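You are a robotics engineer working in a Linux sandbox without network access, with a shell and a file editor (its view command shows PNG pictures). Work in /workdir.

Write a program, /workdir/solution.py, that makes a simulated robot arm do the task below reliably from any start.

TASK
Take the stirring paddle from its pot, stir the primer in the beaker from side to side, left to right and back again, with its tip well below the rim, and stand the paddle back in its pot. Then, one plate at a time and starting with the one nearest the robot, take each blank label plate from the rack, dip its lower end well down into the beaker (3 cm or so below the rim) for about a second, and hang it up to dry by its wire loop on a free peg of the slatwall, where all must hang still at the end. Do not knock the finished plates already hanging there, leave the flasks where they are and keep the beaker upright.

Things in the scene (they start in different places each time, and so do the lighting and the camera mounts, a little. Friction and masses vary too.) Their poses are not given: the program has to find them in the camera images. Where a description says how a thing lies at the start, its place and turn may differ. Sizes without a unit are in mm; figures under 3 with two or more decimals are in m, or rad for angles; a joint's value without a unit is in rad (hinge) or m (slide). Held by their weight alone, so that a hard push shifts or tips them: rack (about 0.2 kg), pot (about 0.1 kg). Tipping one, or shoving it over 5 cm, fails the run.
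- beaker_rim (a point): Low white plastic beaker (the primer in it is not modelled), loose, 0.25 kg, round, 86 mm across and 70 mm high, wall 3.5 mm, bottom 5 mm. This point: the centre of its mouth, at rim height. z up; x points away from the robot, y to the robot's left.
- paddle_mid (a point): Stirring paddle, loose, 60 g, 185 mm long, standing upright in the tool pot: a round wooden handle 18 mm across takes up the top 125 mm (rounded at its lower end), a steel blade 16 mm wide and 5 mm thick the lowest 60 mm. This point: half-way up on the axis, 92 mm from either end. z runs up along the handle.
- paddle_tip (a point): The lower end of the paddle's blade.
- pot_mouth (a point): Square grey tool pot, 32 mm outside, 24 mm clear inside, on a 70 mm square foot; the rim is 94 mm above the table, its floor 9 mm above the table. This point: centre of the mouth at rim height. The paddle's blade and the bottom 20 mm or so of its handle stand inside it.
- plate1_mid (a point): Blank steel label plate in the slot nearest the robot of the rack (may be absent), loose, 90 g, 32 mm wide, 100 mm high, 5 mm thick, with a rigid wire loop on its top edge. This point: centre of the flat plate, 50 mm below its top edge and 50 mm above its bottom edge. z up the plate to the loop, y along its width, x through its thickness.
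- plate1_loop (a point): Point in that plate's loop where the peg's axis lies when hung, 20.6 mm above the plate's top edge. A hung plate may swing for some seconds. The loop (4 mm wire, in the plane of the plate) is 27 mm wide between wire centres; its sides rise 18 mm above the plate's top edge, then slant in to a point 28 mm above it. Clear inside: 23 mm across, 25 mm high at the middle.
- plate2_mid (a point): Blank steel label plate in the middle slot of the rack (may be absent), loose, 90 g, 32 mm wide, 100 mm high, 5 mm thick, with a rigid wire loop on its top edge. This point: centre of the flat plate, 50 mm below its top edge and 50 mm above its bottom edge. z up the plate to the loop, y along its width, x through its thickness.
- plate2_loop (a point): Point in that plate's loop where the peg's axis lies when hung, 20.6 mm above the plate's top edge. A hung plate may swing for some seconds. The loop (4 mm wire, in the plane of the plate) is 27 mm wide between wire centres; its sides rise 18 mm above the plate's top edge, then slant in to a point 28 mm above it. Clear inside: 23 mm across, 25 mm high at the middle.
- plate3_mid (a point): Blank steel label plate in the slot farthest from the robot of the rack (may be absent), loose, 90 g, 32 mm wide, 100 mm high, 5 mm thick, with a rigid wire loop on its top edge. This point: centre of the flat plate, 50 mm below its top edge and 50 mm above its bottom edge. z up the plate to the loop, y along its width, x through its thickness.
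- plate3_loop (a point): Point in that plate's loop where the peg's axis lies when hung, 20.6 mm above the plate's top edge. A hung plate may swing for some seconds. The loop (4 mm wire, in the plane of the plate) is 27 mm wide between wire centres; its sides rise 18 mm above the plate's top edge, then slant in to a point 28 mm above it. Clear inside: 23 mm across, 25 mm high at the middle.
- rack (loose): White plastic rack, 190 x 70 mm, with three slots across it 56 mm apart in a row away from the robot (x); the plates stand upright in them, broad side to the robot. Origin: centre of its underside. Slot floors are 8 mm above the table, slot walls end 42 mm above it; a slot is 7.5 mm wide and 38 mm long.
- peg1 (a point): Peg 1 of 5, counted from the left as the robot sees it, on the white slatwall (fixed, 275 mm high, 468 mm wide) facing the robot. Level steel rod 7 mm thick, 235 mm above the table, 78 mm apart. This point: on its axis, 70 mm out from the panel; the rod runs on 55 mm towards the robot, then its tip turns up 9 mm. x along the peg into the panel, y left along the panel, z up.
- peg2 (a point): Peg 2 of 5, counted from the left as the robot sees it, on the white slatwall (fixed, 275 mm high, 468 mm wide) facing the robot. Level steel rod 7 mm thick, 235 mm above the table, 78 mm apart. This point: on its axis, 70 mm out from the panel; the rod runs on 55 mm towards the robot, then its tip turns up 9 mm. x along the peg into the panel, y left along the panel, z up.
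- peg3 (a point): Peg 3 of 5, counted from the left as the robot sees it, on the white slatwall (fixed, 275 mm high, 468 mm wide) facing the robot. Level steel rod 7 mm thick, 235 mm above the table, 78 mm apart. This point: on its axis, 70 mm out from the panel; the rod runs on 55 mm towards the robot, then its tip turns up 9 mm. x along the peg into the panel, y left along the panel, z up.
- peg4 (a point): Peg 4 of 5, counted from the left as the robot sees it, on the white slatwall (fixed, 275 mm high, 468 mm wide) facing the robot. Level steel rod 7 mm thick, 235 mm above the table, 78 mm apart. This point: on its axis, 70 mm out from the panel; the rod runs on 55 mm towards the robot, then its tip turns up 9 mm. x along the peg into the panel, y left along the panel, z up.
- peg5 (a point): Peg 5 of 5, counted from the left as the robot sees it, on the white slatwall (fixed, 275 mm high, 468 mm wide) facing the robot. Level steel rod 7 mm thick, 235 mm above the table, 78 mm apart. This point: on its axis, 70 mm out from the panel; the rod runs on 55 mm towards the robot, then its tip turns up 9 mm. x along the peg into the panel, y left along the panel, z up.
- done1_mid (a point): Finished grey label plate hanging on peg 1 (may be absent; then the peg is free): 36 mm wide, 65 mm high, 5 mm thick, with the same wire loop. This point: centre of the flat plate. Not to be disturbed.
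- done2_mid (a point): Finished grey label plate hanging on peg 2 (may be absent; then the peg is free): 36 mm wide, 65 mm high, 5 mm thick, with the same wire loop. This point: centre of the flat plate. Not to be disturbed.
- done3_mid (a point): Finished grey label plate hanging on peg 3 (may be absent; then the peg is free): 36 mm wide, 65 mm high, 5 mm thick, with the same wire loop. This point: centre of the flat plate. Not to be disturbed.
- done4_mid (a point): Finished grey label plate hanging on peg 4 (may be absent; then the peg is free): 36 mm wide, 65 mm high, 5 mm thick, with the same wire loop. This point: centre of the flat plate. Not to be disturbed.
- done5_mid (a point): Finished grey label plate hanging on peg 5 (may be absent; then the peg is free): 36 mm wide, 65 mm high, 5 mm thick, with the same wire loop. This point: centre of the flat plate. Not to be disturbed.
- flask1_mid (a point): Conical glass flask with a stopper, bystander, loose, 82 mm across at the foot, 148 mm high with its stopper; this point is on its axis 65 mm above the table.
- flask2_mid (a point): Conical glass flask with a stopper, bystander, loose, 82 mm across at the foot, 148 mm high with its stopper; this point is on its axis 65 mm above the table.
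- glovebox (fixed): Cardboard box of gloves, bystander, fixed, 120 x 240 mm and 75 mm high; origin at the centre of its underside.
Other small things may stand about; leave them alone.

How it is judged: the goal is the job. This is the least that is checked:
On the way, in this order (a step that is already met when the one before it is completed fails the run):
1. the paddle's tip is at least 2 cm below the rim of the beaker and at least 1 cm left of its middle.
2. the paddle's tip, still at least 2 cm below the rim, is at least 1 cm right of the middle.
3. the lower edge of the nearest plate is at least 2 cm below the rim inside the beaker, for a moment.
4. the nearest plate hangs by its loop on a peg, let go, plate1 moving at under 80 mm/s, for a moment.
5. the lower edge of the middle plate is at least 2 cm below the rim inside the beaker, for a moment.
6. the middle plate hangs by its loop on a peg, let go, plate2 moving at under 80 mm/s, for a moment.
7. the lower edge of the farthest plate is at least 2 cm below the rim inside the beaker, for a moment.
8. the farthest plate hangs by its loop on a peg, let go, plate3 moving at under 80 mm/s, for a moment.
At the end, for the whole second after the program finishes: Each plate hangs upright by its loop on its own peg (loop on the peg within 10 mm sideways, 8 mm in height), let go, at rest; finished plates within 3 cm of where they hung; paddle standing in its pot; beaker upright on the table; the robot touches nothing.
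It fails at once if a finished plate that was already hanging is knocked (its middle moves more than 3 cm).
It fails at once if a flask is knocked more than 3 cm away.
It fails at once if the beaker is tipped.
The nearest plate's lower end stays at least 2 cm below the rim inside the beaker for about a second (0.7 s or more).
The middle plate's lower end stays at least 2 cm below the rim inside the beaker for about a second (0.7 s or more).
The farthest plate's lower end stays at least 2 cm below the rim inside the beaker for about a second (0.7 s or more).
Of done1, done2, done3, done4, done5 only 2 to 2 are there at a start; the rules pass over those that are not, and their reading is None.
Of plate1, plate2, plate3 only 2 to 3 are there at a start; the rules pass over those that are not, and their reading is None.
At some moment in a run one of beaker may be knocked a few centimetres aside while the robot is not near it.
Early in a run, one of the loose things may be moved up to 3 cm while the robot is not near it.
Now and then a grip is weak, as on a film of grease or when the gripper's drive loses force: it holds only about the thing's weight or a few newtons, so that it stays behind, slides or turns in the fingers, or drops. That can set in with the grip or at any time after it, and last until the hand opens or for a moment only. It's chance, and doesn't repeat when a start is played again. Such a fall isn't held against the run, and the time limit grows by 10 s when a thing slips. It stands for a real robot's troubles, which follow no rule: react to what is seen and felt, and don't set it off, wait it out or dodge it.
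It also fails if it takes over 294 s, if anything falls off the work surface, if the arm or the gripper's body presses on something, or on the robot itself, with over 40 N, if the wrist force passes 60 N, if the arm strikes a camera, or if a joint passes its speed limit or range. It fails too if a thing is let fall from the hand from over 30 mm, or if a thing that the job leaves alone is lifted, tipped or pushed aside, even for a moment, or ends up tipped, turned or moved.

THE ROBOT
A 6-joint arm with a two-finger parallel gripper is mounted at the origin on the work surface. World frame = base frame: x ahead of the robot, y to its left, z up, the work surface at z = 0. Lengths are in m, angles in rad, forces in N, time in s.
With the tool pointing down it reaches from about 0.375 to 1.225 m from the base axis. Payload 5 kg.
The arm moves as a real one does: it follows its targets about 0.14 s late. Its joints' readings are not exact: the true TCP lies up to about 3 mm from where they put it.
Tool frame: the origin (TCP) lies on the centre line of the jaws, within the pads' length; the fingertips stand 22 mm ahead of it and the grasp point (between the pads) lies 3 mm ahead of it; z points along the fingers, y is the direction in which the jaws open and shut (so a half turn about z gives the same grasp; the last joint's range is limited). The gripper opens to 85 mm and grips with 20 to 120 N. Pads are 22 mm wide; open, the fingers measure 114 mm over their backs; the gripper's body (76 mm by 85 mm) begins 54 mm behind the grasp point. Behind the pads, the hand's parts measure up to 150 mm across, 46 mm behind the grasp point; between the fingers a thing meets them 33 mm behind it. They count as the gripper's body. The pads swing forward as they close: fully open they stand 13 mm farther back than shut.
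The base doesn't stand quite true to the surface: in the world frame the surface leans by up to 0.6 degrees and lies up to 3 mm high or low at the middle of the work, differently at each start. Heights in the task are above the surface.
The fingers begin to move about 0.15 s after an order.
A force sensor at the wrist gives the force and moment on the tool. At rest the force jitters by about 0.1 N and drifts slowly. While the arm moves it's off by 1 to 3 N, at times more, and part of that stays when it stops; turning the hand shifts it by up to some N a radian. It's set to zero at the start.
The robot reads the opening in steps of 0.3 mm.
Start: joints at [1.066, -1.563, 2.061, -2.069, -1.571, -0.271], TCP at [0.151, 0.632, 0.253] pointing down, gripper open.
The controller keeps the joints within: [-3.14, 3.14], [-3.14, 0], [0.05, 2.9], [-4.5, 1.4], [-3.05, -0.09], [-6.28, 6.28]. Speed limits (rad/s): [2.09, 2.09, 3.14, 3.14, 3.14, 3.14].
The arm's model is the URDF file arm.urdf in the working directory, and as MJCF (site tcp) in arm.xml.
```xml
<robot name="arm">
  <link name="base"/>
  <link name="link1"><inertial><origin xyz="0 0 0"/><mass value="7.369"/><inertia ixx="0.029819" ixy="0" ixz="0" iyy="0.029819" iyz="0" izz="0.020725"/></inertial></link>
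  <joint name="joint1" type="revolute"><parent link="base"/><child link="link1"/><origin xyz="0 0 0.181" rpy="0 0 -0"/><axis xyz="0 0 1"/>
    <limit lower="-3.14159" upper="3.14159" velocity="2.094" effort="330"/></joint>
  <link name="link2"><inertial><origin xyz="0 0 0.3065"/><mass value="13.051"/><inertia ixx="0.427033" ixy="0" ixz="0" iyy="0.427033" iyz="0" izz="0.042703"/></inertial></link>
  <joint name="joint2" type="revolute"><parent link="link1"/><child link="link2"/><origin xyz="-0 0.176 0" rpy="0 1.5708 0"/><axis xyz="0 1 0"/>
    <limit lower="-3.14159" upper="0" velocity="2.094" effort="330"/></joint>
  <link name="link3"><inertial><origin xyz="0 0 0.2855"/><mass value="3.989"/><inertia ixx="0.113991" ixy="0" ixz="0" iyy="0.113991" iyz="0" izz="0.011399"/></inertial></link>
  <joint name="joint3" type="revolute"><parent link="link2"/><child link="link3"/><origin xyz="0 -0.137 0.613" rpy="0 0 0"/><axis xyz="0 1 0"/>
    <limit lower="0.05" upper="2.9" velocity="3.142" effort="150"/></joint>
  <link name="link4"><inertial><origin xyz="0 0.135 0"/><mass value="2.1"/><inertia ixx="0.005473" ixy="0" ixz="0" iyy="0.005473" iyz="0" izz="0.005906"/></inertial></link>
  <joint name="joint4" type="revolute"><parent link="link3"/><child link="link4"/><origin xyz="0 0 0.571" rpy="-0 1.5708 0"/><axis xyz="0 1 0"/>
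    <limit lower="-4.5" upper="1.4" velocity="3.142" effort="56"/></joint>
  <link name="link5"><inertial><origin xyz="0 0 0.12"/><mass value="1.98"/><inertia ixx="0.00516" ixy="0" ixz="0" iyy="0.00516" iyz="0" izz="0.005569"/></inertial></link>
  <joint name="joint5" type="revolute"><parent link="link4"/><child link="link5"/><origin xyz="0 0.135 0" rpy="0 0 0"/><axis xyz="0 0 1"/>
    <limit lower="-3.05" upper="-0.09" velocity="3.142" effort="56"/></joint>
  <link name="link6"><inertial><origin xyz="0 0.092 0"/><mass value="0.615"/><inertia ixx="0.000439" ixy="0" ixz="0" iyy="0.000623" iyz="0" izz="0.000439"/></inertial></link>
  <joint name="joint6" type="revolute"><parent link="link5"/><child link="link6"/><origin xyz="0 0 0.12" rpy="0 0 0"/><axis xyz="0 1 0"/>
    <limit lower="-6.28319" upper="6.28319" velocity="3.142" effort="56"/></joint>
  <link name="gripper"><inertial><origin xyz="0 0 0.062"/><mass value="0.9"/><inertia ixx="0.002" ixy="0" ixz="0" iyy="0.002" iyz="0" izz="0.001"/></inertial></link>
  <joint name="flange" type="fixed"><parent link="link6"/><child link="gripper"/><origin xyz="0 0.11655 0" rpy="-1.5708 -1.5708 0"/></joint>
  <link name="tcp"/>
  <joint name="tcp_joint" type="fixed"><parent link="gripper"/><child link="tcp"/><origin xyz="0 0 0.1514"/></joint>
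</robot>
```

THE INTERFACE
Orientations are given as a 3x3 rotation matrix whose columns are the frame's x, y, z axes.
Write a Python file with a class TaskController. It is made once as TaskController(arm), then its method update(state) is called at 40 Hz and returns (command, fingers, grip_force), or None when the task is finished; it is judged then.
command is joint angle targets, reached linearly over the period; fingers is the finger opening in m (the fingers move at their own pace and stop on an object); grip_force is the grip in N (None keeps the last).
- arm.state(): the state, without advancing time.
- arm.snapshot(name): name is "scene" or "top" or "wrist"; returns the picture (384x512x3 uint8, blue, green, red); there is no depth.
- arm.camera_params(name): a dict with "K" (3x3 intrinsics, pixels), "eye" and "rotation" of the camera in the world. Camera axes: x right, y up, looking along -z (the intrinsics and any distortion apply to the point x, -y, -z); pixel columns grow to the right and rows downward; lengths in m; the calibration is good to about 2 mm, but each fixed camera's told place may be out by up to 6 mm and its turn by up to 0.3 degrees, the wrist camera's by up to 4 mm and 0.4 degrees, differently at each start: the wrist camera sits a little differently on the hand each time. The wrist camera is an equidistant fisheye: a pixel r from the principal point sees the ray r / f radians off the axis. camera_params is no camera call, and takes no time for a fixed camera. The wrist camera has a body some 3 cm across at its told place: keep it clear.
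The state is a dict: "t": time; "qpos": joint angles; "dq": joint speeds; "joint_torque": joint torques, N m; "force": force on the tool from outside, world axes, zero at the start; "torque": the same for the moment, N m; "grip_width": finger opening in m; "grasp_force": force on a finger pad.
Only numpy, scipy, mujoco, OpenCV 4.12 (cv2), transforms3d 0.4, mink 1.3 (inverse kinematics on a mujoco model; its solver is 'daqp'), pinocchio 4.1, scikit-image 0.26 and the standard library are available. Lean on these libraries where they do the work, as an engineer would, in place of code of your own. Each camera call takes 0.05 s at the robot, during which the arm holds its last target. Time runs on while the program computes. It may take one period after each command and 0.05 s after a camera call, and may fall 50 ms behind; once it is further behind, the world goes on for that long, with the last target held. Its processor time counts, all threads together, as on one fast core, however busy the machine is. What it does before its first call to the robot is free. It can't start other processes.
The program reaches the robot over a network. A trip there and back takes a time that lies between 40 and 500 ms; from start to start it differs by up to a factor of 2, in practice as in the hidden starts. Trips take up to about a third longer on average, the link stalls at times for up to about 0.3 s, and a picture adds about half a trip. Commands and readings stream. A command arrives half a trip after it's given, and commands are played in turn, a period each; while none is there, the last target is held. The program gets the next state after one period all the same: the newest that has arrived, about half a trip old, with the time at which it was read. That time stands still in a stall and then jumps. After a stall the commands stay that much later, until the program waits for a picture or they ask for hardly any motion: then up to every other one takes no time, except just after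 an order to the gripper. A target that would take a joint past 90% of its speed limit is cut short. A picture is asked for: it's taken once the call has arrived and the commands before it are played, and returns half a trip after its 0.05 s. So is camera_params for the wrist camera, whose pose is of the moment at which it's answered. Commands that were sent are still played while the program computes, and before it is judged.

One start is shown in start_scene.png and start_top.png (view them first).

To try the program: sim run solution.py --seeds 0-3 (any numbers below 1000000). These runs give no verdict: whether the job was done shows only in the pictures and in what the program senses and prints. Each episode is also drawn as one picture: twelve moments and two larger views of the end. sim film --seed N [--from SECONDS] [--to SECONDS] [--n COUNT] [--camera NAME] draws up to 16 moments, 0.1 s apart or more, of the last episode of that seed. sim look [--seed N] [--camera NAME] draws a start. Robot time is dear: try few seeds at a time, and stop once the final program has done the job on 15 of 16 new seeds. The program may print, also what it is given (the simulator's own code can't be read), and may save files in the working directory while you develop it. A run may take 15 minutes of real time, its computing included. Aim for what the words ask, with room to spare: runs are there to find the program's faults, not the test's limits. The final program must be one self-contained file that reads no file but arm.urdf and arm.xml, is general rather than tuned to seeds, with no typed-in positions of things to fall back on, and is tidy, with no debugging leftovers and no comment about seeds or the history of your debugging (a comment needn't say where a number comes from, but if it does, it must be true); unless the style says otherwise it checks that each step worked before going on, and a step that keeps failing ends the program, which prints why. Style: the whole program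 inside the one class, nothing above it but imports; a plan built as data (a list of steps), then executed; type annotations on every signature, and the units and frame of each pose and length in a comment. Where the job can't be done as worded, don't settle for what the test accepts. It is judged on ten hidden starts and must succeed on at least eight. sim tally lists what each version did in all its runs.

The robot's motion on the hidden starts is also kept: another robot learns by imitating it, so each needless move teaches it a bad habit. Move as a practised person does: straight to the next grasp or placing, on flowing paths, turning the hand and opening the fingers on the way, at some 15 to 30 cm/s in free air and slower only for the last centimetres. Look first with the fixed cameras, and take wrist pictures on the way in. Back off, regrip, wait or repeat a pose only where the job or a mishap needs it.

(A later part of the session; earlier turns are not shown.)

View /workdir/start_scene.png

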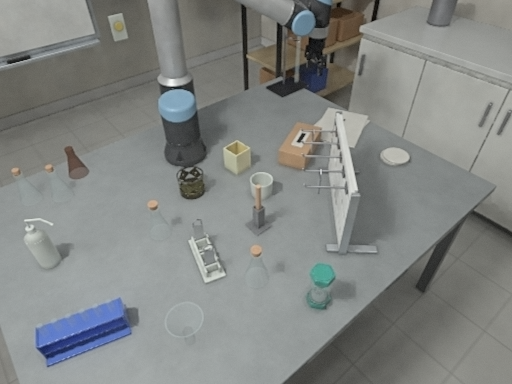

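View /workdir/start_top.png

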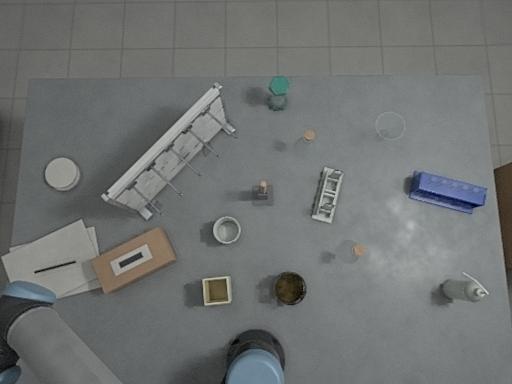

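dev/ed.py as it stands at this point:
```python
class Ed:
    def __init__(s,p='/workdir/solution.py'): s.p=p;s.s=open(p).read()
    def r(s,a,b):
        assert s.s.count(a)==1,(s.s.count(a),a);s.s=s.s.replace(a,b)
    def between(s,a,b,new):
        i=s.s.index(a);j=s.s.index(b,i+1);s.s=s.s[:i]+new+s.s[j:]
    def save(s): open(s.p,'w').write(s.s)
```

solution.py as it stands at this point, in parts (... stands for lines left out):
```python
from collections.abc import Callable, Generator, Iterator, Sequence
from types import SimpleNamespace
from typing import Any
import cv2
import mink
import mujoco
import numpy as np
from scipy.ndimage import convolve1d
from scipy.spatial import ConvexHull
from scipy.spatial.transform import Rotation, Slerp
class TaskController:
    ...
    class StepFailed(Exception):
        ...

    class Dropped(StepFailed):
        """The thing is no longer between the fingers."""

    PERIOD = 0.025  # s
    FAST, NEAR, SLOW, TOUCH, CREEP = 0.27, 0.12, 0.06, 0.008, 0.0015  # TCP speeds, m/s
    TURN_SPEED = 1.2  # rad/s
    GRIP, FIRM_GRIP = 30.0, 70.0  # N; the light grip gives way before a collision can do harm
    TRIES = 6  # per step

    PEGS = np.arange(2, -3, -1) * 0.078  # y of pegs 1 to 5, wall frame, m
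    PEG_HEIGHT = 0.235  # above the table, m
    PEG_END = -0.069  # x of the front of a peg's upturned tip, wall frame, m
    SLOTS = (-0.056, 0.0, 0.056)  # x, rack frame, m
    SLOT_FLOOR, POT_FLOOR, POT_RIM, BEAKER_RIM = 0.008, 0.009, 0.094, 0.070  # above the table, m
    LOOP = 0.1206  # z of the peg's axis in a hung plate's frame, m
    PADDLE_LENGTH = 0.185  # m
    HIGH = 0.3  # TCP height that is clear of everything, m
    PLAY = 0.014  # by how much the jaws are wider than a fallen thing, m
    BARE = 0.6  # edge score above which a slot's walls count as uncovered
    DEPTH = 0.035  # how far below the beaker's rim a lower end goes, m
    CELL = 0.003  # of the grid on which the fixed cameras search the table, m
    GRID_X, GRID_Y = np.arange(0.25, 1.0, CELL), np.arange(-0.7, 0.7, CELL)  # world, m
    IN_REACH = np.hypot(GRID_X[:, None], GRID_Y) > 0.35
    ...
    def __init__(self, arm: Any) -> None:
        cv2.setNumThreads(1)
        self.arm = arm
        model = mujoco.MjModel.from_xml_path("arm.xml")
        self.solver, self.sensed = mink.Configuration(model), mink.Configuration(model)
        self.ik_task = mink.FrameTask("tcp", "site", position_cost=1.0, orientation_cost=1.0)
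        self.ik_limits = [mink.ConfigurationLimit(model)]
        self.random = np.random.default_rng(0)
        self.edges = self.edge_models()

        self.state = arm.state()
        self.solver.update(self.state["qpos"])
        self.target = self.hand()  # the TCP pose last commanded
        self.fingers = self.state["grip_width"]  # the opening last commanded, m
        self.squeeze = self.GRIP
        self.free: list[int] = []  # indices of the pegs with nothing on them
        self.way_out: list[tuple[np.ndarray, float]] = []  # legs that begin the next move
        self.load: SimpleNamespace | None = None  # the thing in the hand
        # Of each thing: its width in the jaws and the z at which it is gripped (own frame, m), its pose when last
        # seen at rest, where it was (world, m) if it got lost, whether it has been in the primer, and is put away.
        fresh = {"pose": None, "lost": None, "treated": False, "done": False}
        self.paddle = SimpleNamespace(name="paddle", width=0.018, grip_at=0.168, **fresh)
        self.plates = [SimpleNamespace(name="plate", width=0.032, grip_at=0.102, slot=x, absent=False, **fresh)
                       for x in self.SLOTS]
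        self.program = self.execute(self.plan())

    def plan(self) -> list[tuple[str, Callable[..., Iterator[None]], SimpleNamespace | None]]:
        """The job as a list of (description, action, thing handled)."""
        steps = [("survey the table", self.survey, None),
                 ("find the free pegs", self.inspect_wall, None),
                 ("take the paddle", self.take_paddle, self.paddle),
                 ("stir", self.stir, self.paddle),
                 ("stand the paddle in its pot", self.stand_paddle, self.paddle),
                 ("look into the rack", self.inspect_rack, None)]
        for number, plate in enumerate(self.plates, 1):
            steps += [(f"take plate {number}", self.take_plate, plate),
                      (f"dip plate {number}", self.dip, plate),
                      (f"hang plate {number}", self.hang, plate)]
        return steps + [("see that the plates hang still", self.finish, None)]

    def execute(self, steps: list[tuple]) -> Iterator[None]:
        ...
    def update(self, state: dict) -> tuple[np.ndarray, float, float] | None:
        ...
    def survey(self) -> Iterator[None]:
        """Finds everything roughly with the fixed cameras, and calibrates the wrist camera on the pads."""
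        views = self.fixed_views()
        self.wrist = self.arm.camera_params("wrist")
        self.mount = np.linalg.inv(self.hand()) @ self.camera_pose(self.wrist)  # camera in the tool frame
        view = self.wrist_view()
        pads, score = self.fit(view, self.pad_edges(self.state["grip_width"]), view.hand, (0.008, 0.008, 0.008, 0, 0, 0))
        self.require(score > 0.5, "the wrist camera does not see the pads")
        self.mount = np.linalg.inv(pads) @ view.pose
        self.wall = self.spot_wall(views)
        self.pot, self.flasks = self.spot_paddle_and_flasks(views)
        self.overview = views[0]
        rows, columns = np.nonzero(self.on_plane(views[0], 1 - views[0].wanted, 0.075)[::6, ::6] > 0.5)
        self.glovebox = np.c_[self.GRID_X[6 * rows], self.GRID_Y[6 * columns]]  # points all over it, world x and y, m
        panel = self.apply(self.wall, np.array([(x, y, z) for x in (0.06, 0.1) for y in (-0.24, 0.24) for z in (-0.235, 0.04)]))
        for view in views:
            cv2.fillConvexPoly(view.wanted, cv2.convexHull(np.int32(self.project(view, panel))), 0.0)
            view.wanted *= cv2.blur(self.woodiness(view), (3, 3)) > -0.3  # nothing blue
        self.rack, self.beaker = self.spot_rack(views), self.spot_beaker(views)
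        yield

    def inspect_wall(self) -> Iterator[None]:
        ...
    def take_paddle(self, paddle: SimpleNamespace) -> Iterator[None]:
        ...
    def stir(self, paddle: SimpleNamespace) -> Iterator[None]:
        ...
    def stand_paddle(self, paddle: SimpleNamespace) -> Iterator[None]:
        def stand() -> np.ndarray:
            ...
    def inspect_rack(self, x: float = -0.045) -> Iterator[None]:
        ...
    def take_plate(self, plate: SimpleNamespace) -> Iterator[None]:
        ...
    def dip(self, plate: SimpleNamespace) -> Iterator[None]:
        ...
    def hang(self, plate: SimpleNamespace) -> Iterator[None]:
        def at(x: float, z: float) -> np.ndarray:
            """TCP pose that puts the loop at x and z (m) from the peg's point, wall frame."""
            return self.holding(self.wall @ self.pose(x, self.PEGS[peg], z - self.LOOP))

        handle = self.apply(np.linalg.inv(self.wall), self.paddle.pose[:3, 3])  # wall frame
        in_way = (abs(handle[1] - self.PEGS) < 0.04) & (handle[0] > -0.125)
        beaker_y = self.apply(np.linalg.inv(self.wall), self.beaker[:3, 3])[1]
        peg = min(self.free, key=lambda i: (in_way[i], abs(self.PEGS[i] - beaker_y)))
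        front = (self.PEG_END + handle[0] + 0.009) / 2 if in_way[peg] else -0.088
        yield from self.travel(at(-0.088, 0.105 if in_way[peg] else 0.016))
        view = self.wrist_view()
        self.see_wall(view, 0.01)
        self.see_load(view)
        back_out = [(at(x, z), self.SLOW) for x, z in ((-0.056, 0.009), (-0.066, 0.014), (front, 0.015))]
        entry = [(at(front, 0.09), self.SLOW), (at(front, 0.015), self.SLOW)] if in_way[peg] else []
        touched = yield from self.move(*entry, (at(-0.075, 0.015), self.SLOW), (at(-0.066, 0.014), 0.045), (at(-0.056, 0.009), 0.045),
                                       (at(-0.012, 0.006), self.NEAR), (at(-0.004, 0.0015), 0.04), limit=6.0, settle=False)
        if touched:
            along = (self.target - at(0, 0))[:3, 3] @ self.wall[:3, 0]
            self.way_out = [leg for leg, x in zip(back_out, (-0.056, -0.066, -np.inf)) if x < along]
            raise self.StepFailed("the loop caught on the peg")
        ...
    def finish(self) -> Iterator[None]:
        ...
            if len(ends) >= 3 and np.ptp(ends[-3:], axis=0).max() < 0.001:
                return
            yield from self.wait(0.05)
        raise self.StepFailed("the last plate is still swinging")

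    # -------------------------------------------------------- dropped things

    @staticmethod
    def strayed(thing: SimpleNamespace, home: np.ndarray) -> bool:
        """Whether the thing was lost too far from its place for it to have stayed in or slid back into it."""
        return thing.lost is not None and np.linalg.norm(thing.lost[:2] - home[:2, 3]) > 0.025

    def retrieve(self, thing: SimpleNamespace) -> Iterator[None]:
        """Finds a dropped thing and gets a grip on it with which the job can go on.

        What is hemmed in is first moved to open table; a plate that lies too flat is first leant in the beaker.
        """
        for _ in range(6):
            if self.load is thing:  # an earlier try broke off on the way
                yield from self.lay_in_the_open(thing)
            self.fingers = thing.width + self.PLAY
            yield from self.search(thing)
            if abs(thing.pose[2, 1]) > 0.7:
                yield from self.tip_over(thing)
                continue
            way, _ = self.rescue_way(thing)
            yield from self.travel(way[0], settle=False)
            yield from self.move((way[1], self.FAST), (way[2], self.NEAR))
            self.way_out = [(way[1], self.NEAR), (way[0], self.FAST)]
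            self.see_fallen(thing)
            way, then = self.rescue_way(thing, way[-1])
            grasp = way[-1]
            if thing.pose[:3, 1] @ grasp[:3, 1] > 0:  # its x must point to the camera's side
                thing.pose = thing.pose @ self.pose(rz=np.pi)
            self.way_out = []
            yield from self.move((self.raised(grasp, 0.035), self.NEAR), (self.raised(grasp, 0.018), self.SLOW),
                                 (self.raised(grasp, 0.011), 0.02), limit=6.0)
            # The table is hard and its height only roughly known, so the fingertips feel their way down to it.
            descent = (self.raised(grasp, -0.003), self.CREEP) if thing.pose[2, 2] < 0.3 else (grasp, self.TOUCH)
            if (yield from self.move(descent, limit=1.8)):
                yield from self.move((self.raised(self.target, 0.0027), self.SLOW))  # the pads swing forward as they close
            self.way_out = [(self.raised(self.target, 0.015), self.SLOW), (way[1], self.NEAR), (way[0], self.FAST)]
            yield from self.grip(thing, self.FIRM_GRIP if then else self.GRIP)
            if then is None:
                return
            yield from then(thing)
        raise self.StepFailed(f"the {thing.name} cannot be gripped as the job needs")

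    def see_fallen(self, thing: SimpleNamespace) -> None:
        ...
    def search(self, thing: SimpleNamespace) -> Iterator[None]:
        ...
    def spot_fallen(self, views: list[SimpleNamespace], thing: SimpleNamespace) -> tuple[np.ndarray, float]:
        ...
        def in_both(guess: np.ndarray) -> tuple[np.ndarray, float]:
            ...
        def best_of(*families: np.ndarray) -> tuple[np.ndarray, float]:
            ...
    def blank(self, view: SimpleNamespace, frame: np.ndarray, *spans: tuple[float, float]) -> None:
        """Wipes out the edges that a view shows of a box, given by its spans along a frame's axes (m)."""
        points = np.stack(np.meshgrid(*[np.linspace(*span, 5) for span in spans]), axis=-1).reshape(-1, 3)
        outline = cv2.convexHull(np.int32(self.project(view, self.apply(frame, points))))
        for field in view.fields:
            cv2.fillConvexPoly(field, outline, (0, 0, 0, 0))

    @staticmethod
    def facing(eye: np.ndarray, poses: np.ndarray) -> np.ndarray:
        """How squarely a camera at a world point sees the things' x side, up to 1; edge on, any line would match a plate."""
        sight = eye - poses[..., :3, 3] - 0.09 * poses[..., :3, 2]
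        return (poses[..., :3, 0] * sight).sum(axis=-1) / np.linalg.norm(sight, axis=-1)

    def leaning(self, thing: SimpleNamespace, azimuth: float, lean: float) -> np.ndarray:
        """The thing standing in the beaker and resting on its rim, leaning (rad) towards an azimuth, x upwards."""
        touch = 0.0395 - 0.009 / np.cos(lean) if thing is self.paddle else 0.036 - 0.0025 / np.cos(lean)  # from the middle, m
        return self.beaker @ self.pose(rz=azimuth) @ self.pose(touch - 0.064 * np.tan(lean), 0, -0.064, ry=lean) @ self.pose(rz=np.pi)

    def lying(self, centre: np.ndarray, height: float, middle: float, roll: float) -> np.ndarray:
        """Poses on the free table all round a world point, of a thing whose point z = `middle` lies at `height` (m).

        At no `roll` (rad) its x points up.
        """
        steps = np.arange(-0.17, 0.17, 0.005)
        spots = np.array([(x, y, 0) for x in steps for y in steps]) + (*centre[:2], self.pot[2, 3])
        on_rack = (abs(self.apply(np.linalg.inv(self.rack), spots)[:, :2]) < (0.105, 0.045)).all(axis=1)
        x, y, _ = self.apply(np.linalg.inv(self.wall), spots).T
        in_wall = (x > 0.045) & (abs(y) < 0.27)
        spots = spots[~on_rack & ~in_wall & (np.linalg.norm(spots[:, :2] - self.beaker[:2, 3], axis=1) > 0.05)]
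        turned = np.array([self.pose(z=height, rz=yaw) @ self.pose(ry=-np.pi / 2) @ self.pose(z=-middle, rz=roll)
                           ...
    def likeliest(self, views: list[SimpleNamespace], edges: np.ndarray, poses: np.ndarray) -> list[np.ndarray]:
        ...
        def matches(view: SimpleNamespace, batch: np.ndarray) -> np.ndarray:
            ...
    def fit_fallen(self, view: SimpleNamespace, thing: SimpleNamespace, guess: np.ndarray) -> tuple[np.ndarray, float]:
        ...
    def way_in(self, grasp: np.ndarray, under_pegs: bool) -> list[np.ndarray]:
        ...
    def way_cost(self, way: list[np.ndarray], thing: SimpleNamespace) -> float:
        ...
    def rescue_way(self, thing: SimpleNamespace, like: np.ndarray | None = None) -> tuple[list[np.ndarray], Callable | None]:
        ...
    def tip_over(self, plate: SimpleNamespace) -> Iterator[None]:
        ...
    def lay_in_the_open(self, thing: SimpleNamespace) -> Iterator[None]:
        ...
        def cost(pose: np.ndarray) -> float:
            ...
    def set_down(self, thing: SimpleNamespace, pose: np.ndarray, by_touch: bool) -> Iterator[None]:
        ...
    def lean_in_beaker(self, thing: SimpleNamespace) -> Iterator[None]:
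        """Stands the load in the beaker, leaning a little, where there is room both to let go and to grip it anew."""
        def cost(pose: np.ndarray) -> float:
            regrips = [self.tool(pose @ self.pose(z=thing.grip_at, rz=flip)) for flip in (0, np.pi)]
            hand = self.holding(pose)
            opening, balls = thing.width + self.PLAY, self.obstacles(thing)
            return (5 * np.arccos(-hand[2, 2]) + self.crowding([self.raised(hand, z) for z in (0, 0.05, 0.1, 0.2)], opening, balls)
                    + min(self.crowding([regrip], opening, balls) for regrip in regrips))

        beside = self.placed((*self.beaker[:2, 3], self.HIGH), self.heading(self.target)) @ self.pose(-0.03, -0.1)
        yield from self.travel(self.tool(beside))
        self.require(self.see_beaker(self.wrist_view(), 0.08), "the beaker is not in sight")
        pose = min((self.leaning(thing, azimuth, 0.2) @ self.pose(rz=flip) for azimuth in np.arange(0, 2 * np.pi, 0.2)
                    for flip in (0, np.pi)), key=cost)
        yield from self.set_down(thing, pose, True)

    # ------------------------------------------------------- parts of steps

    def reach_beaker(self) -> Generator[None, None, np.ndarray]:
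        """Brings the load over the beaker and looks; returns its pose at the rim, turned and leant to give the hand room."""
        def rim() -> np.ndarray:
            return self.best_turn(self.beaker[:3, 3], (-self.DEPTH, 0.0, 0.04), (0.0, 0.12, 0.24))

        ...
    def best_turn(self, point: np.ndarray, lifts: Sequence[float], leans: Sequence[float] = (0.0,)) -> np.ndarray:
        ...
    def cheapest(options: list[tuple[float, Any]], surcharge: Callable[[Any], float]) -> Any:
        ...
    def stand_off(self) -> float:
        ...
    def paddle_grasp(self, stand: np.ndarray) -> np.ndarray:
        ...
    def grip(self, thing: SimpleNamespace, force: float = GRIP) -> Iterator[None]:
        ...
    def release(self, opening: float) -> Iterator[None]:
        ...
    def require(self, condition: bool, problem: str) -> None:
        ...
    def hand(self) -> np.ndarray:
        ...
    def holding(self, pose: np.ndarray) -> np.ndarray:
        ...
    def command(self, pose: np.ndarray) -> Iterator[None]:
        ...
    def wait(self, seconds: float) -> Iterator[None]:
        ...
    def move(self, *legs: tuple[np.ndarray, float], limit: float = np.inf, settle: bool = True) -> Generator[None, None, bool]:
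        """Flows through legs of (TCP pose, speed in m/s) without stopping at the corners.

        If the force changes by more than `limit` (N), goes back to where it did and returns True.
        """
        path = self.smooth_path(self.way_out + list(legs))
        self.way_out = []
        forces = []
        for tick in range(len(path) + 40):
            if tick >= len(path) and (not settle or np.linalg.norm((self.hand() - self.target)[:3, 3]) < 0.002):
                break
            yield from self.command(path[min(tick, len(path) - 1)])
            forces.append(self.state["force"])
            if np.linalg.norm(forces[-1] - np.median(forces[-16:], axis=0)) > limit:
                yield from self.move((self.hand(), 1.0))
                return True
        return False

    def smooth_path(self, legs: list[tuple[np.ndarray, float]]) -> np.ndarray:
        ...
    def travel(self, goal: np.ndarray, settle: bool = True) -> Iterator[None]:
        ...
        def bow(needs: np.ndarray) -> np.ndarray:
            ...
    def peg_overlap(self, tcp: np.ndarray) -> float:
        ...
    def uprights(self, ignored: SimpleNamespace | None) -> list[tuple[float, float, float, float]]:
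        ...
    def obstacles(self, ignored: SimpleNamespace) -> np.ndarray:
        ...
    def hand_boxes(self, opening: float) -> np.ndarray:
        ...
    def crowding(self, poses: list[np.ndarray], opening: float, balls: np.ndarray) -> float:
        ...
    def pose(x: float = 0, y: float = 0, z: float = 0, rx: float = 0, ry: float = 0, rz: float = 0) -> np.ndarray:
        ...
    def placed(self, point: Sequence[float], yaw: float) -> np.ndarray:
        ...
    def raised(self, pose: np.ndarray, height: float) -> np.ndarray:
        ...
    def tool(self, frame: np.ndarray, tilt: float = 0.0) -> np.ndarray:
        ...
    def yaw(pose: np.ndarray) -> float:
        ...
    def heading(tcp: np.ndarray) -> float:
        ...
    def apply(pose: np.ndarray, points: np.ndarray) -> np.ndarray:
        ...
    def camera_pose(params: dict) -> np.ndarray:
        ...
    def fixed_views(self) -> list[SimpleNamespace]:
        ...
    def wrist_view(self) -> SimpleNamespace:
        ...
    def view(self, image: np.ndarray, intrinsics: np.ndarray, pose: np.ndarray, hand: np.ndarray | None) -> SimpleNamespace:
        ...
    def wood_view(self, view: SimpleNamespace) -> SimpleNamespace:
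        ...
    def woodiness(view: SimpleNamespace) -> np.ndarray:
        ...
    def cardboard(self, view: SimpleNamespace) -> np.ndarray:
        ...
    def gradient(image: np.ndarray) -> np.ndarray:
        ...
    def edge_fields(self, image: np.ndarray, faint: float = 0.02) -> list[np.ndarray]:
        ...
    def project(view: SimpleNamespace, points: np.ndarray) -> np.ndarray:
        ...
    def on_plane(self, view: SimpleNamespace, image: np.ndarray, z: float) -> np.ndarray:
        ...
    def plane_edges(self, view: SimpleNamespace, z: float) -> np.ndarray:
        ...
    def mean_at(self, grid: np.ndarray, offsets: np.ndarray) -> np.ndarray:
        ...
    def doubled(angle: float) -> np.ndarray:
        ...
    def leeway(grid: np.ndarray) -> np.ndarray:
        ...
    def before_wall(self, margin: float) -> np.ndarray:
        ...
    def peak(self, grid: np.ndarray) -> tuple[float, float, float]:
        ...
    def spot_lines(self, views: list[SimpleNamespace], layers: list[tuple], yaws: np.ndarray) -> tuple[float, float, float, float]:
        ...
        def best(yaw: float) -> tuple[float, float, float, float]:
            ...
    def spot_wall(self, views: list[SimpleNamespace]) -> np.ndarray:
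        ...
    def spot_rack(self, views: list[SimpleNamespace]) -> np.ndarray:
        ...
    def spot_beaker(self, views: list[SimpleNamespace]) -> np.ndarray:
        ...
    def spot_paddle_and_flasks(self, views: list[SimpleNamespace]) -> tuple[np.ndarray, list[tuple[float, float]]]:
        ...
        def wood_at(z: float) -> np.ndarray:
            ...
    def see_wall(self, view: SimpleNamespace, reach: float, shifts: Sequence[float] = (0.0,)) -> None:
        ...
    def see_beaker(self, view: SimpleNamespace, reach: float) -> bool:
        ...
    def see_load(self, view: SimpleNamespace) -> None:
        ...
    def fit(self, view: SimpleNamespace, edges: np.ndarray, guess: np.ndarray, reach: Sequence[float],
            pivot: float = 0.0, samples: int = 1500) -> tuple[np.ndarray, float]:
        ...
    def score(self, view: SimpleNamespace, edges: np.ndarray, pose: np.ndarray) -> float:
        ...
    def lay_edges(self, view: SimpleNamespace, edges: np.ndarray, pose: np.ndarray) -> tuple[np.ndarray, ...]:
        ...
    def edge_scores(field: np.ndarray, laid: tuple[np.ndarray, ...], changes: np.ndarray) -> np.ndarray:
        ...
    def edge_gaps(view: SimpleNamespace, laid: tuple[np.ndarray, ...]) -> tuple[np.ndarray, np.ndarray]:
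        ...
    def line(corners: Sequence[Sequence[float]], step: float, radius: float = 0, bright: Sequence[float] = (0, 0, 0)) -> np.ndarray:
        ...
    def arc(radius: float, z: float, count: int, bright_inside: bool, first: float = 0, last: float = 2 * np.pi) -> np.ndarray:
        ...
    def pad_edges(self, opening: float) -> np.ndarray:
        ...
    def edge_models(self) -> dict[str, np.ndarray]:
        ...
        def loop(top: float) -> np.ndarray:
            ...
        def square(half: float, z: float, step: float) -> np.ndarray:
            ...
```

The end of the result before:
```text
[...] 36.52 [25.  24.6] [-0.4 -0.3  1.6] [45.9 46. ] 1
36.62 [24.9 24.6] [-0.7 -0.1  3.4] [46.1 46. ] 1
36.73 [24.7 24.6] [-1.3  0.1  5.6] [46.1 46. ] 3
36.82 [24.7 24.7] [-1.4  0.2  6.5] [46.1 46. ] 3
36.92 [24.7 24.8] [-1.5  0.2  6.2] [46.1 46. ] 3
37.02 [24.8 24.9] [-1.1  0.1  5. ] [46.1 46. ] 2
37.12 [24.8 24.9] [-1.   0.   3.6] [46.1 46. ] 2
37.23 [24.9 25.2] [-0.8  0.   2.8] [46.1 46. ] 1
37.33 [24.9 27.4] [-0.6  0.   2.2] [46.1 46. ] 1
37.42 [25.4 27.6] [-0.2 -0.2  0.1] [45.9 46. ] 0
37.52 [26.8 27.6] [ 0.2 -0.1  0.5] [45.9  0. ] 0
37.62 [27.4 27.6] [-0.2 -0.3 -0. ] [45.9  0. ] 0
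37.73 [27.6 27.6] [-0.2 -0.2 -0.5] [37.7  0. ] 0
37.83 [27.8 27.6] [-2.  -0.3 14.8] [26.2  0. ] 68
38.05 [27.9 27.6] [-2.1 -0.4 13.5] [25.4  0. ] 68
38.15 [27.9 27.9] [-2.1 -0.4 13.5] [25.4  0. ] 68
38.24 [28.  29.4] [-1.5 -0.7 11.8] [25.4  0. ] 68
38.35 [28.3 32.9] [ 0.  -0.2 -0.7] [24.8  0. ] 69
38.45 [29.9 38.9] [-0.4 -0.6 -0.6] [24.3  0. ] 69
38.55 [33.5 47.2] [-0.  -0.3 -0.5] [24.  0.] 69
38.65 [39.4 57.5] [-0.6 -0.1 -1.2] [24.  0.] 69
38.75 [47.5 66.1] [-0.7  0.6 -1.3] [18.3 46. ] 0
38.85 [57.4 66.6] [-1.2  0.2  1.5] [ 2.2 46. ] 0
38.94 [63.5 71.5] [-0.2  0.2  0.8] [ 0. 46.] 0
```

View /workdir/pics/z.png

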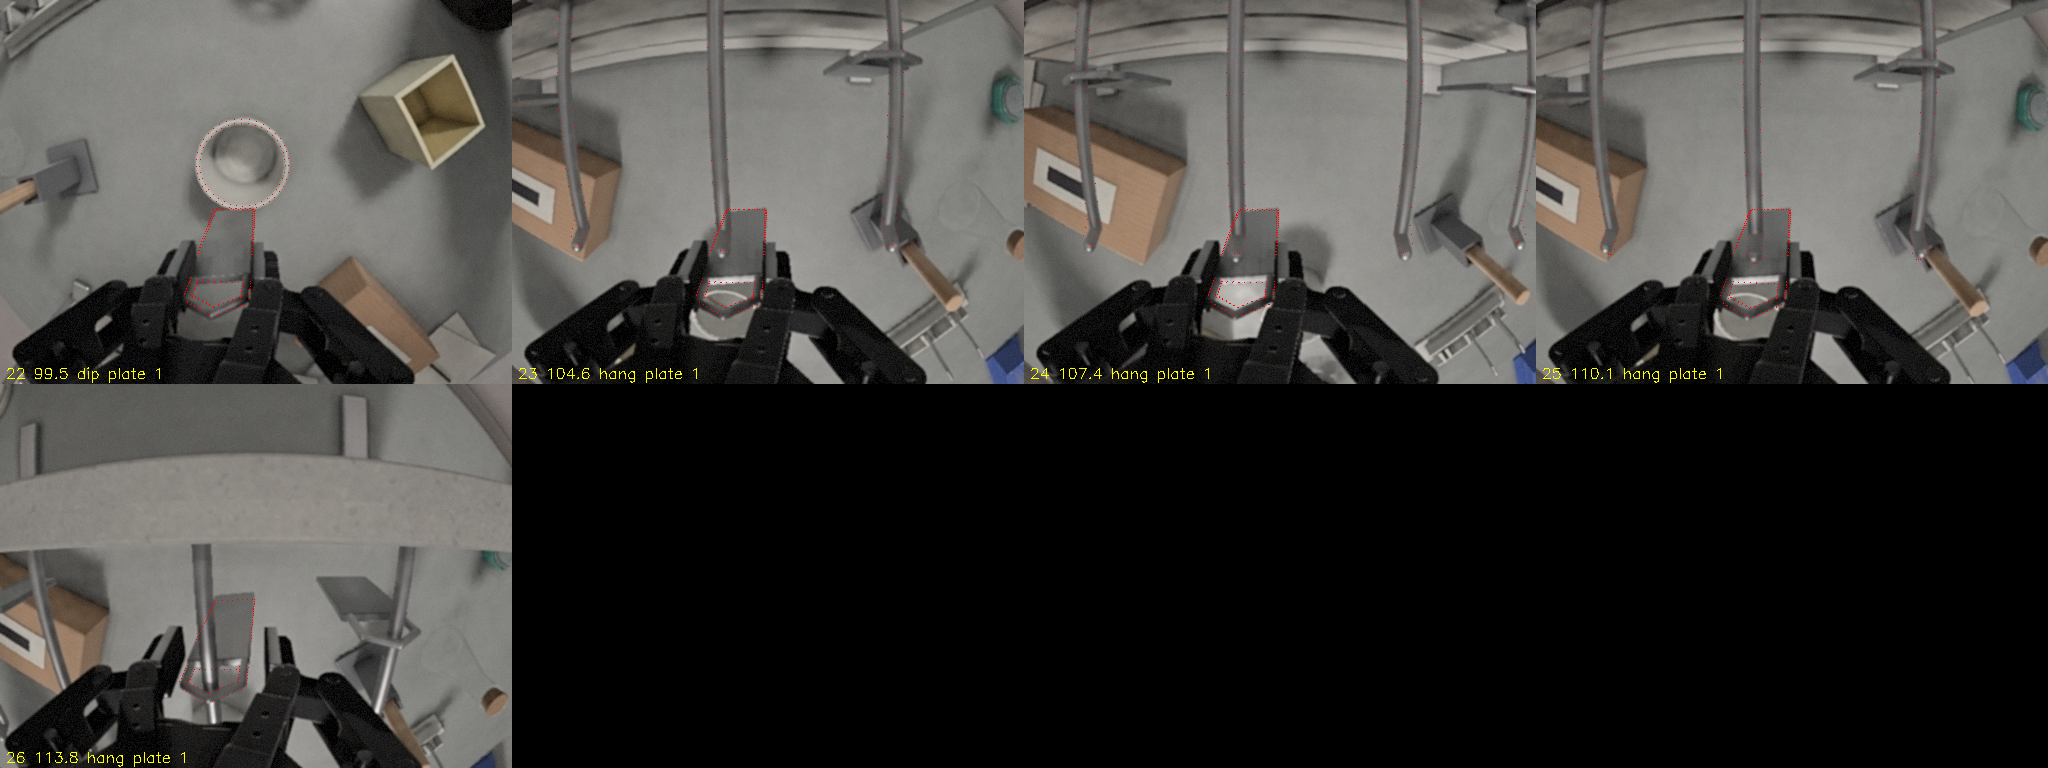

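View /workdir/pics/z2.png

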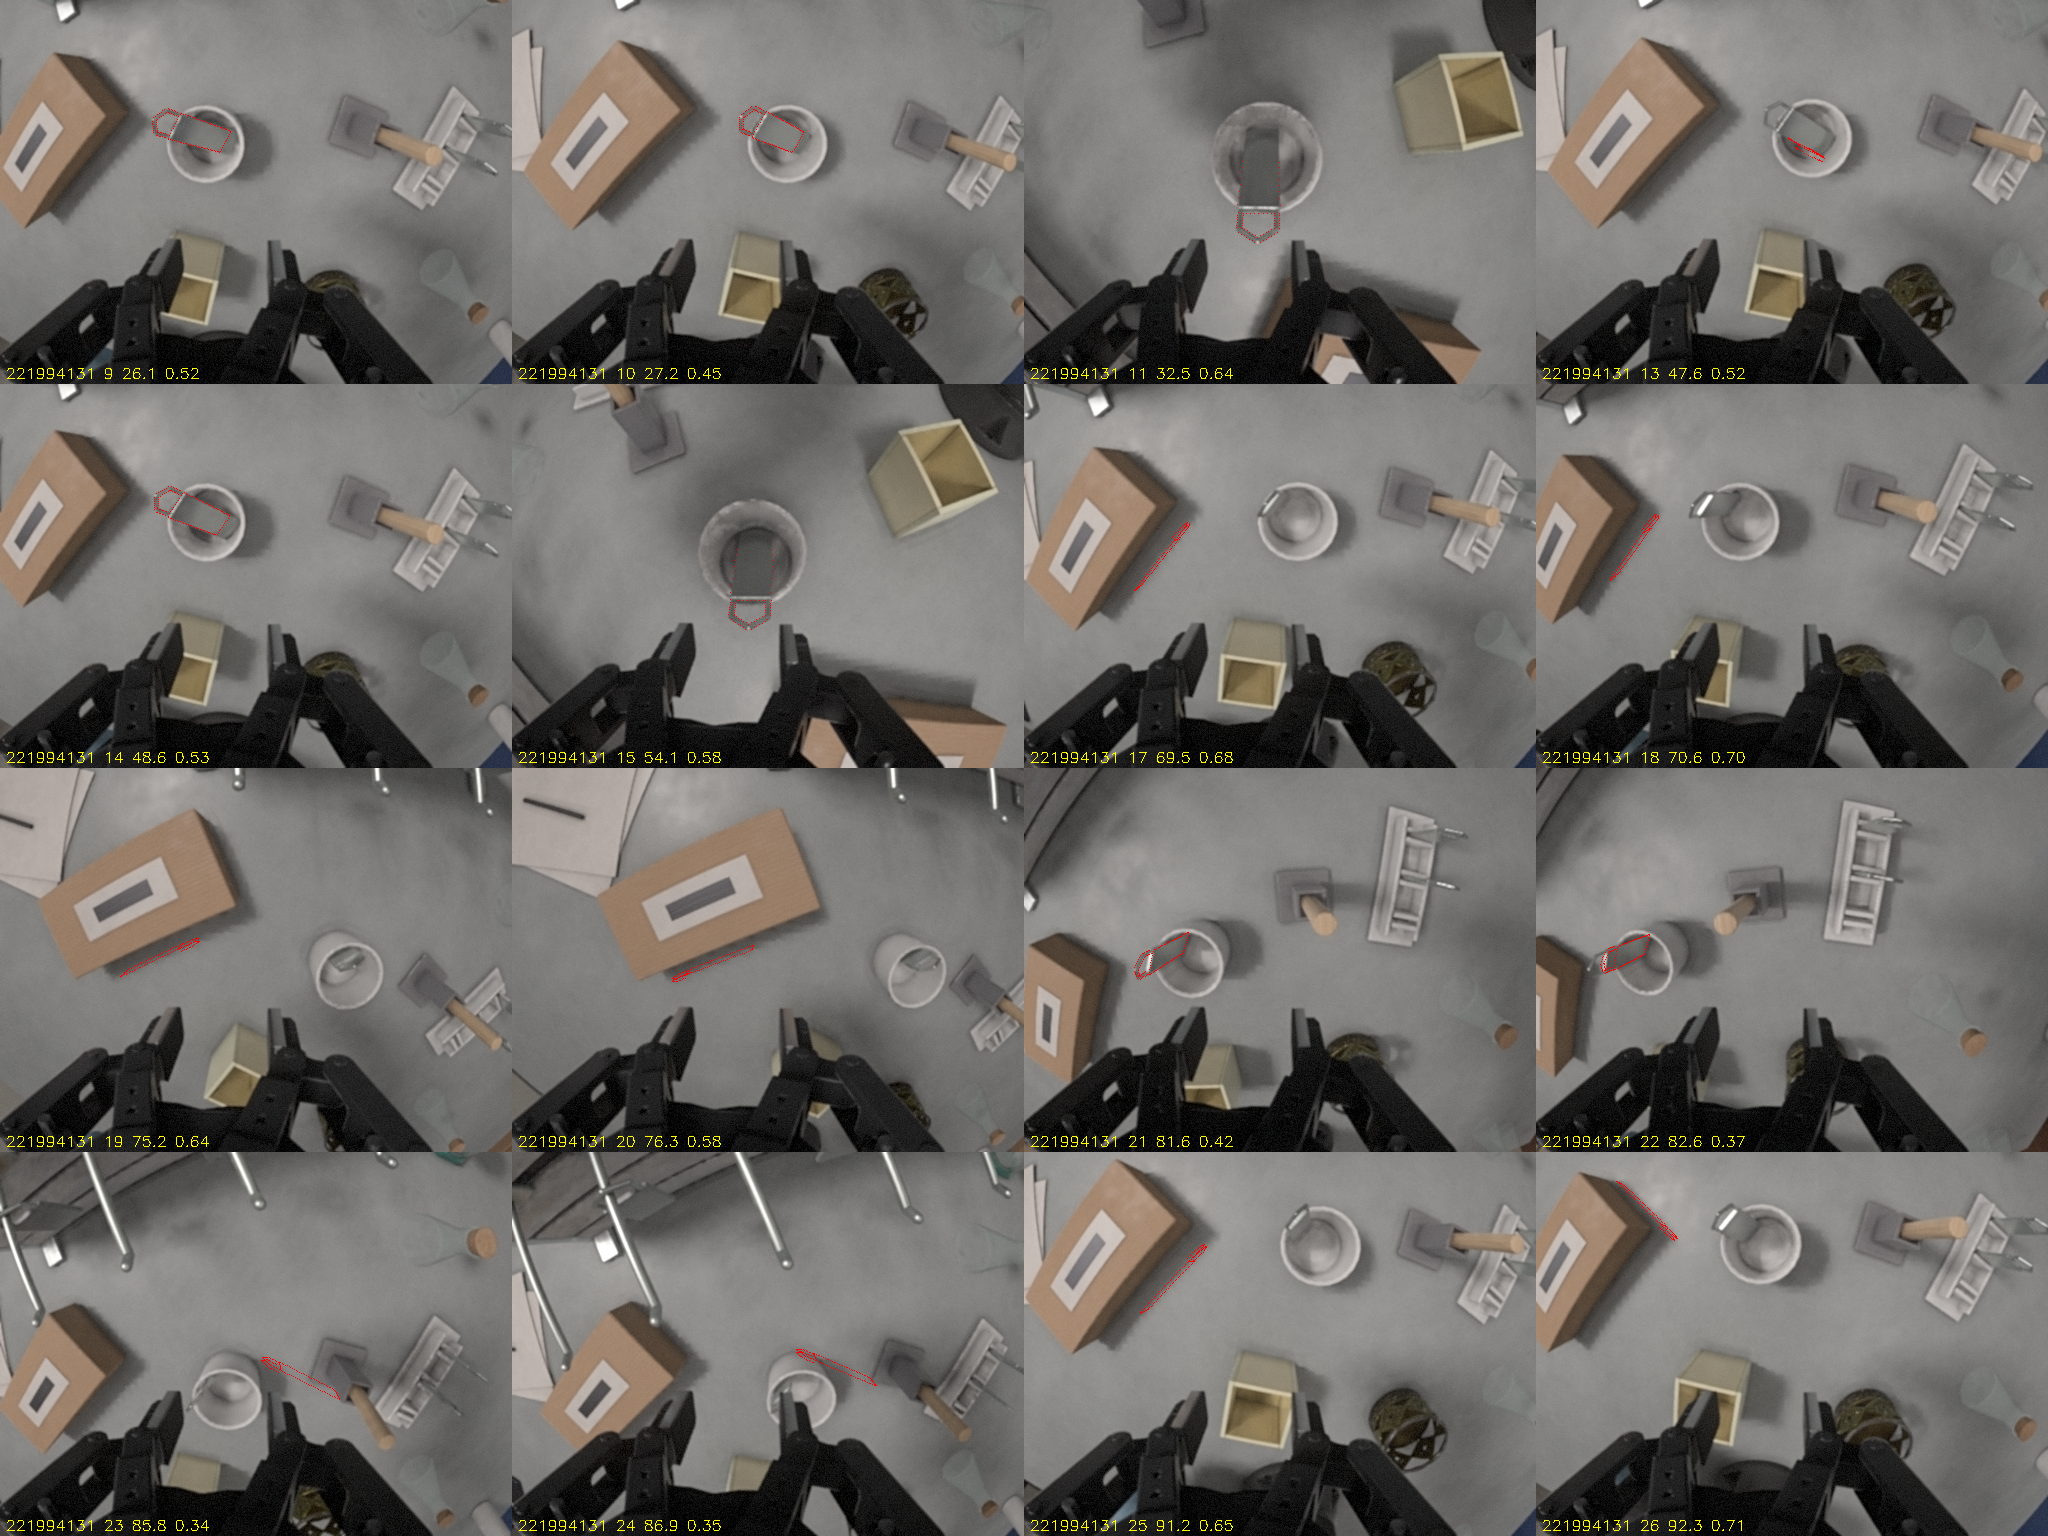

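```bash
cd /workdir/dev && python - <<'E'
from ed import Ed
e=Ed()
e.r("30.0, 70.0  # N;","30.0, 45.0  # N;")
e.r("self.raised(self.target, 0.0027), self.SLOW","self.raised(self.target, -0.0022 * grasp[2, 2]), self.SLOW")
e.r('''        yield from self.set_down(thing, pose, True)
''','''        inward = (self.beaker - self.leaning(thing, 0.0, 0.0) + self.leaning(thing, 0.0, 0.0) - pose)[:3, 3]
''')
e.between("        pose = min((self.leaning(thing, azimuth, 0.2)","    # ------------------------------------------------------- parts",'''        pose = min((self.leaning(thing, azimuth, 0.2) @ self.pose(rz=flip)
                    for azimuth in np.arange(0, 2 * np.pi, 0.2) for flip in (0, np.pi)), key=cost)
        inward = np.r_[-pose[:2, 2] / np.linalg.norm(pose[:2, 2]), 0]
        yield from self.set_down(thing, self.pose(*0.003 * inward) @ pose, True)  # it must meet the floor before the rim
        thing.sought_at = self.beaker[:3, 3] + 0.1 * inward  # its face shows from this side

''')
e.s=e.s.replace(".lost",".sought_at").replace('"lost"','"sought_at"')
e.r('''self.pose(x, self.PEGS[peg], z - self.LOOP))''','''self.pose(x, self.PEGS[peg], z + plate.aim - self.LOOP))''')
e.r('''            raise self.StepFailed("the loop caught on the peg")''','''            plate.aim += np.copysign(0.003, self.jolt[2])
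            raise self.StepFailed("the loop caught on the peg")''')
e.r('''            if np.linalg.norm(forces[-1] - np.median(forces[-16:], axis=0)) > limit:
                yield from self.move((self.hand(), 1.0))
''','''            jolt = forces[-1] - np.median(forces[-16:], axis=0)
            if np.linalg.norm(jolt) > limit:
                self.jolt = jolt
                yield from self.move((self.hand(), 1.0))
''')
e.between("        self.state = arm.state()\n        self.solver.update","        self.program = self.execute",'''        self.state = arm.state()
        self.solver.update(self.state["qpos"])
        self.target = self.hand()  # the TCP pose last commanded
        self.fingers, self.squeeze = self.state["grip_width"], self.GRIP  # the opening (m) and grip (N) last commanded
        self.way_out: list[tuple[np.ndarray, float]] = []  # legs (TCP pose, m/s) that begin the next move
        self.jolt = np.zeros(3)  # the force that last stopped a move, world, N
        self.load: SimpleNamespace | None = None  # the thing in the hand
        self.gripped_width = 0.0  # the opening at which the fingers stopped on the load, m
        self.attempt = 0  # how often the present step has failed

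        # Set by the survey, and refined by later looks.
        self.wrist: dict = {}  # the wrist camera's parameters
        self.mount = np.eye(4)  # the wrist camera's pose, tool frame
        self.wall = self.rack = self.pot = self.beaker = np.eye(4)
        self.flasks: list[tuple[float, float]] = []  # x and y, world, m
        self.glovebox = np.zeros((0, 2))  # x and y of points all over it, world, m
        self.overview: SimpleNamespace | None = None  # the first view from the top camera
        self.rack_seen_from: np.ndarray | None = None  # a TCP pose
        self.free: list[int] = []  # indices of the pegs with nothing on them

        self.paddle = self.new_thing("paddle", 0.018, 0.168)
        self.plates = [self.new_thing("plate", 0.032, 0.102, slot) for slot in self.SLOTS]
        self.last_hung: SimpleNamespace | None = None
''')
e.r('''    def plan(self)''','''    @staticmethod
    def new_thing(name: str, width: float, grip_at: float, slot: float = 0.0) -> SimpleNamespace:
        """The record of a thing to be handled."""
        return SimpleNamespace(
            name=name,
            width=width,  # between the jaws, m
            grip_at=grip_at,  # z of the TCP, own frame, m
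            slot=slot,  # x of a plate's slot, rack frame, m
            bareness=0.0,  # edge score of the less plain of that slot's walls
            pose=None,  # when last seen at rest
            held=None,  # its pose while gripped, tool frame
            sought_at=None,  # where to look for it if it was dropped, world, m
            aim=0.0,  # correction to a plate's height at the peg, m
            absent=False,
            treated=False,  # it has been in the primer
            done=False)

    def plan(self)''')
e.r("  # camera in the tool frame","")
e.r("  # points all over it, world x and y, m","")
e.save()
E
cd ..; which black ruff pyflakes flake8; awk 'length>130{print NR": "$0}' solution.py; python - <<'E'
import ast
t=ast.parse(open('solution.py').read())
for n in ast.walk(t):
    if isinstance(n,ast.FunctionDef):
        if n.returns is None or any(a.annotation is None and a.arg!='self' for a in n.args.args): print('ann',n.name)
        if not ast.get_docstring(n): print(n.lineno,n.name,end='; ')
E
```

```text
/bin/pyflakes
240:         touched = yield from self.move((self.raised(seated, entry + 0.018), self.NEAR), (self.raised(seated, entry - 0.008), 0.05 if paddle.sought_at is None else 0.015),
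309:         touched = yield from self.move(*entry, (at(-0.075, 0.015), self.SLOW), (at(-0.066, 0.014), 0.045), (at(-0.056, 0.009), 0.045),
324:         plate.pose, score = self.fit(self.wrist_view(), self.edges["plate"], resting, (0.005, 0.004, 0.005, 0.08, 0.15, 0.1), self.LOOP)
339:             pose, _ = self.fit(self.wrist_view(), self.edges["plate"], self.last_hung.pose, (0, 0, 0, 0.15, 0.15, 0.2), self.LOOP, 300)
381:                 yield from self.move((self.raised(self.target, -0.0022 * grasp[2, 2]), self.SLOW))  # the pads swing forward as they close
450:             guesses = [guess for family in families for guess in self.likeliest(sources, edges, family[self.facing(eye, family) > 0.18])]
492:         return self.beaker @ self.pose(rz=azimuth) @ self.pose(touch - 0.064 * np.tan(lean), 0, -0.064, ry=lean) @ self.pose(rz=np.pi)
566:             grips = [(0.165, tilt, None, 2 * tilt) for tilt in (0.0, 0.15, 0.35, 0.55, 0.8)] + [(0.13, tilt, None, 4) for tilt in (0.8, 1.0)]
570:             grips = [(thing.grip_at, 0.0, None, 0)] + [(z, tilt, self.lean_in_beaker, 8) for z in (0.102, 0.11) for tilt in (0.4, 0.8)]
572:             grips += [(z, tilt, self.lay_in_the_open, 14) for z in length * np.array((0.12, 0.4, 0.65)) for tilt in np.linspace(0.77, 2.37, 9)]
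595:         side = max(sides, key=lambda side: (np.linalg.norm(things[:, :2] - (side @ self.pose(0.03))[:2, 3], axis=1) - things[:, 3]).min())
601:         yield from self.move((way[1], self.FAST), (way[3], self.SLOW), (self.pose(*0.026 * side[:3, 0]) @ way[3], 0.04), limit=6.0)
619:             grips = [self.raised(self.tool(pose @ self.pose(z=0.165 if thing is self.paddle else 0.085, rz=flip), side * (0.8 if thing is self.paddle else 1.15) * np.sign(pose[2, 0])), 0.02)
632:         yield from self.move((self.raised(hand, 0.07), self.FAST), (self.raised(hand, 0.017), self.SLOW), (self.raised(hand, 0.008), 0.02))
644:             return (5 * np.arccos(-hand[2, 2]) + self.crowding([self.raised(hand, z) for z in (0, 0.05, 0.1, 0.2)], opening, balls)
677:         options = [(abs(turn) + 4 * lean, self.pose(*point + 0.015 * lean * self.wall[:3, 0], *-lean * self.wall[:3, 1]) @ self.pose(rz=now + turn))
706:         return self.cheapest(options, lambda grasp: self.crowding([self.raised(grasp, z) for z in (0.0, 0.03, 0.06, 0.09)], 0.04, balls))
843:             things.append((*self.apply(self.rack, np.array((plate.slot, 0, 0)))[:2], 0.138 if filled else 0.042, 0.016 if filled else 0.035))
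1030:     def spot_lines(self, views: list[SimpleNamespace], layers: list[tuple], yaws: np.ndarray) -> tuple[float, float, float, float]:
1098:         wall, score = max((self.fit(view, self.edges["pegs"], self.wall @ self.pose(y=shift), (reach, reach, 0.01, 0.01, 0.006, 2.5 * reach))
1118:         slid, slid_score = self.fit(source, edges, gripped @ self.pose(z=-0.017), (0.007, 0, 0.025, 0.07, 0.22, 0), thing.grip_at, 8000)
1151:                 merit = self.edge_scores(view.fields[sharpness], laid, cloud - seed) - 0.02 * ((cloud[:, free] / reach[free]) ** 2).sum(axis=1)
1162:             change[free] += np.linalg.solve(rates.T @ (rates * weights[:, None]) + prior, rates.T @ (weights * gaps) - prior @ change[free])
1207:     def line(corners: Sequence[Sequence[float]], step: float, radius: float = 0, bright: Sequence[float] = (0, 0, 0)) -> np.ndarray:
1242:             return line([(0, -13.5, top + 1), (0, -13.5, top + 18), (0, 0, top + 28), (0, 13.5, top + 18), (0, 13.5, top + 1)], 2.5, 2)
56 __init__; 146 update; 190 take_paddle; 215 stir; 226 stand_paddle; 268 take_plate; 282 dip; 293 hang; 534 fit_fallen; 552 way_cost; 708 grip; 723 release; 731 require; 758 wait; 905 yaw; 914 apply; 926 fixed_views; 935 wrist_view; 955 woodiness; 969 gradient; 1043 spot_wall; 1050 spot_rack; 1166 score; 227 stand; 444 in_both; 449 best_of; 517 matches; 618 cost; 640 cost; 660 rim; 1034 best; 1079 wood_at; 1241 loop; 1244 square; 
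which: no black in (/usr/local/sbin:/usr/local/bin:/usr/sbin:/usr/bin:/sbin:/bin)
which: no ruff in (/usr/local/sbin:/usr/local/bin:/usr/sbin:/usr/bin:/sbin:/bin)
which: no flake8 in (/usr/local/sbin:/usr/local/bin:/usr/sbin:/usr/bin:/sbin:/bin)
```

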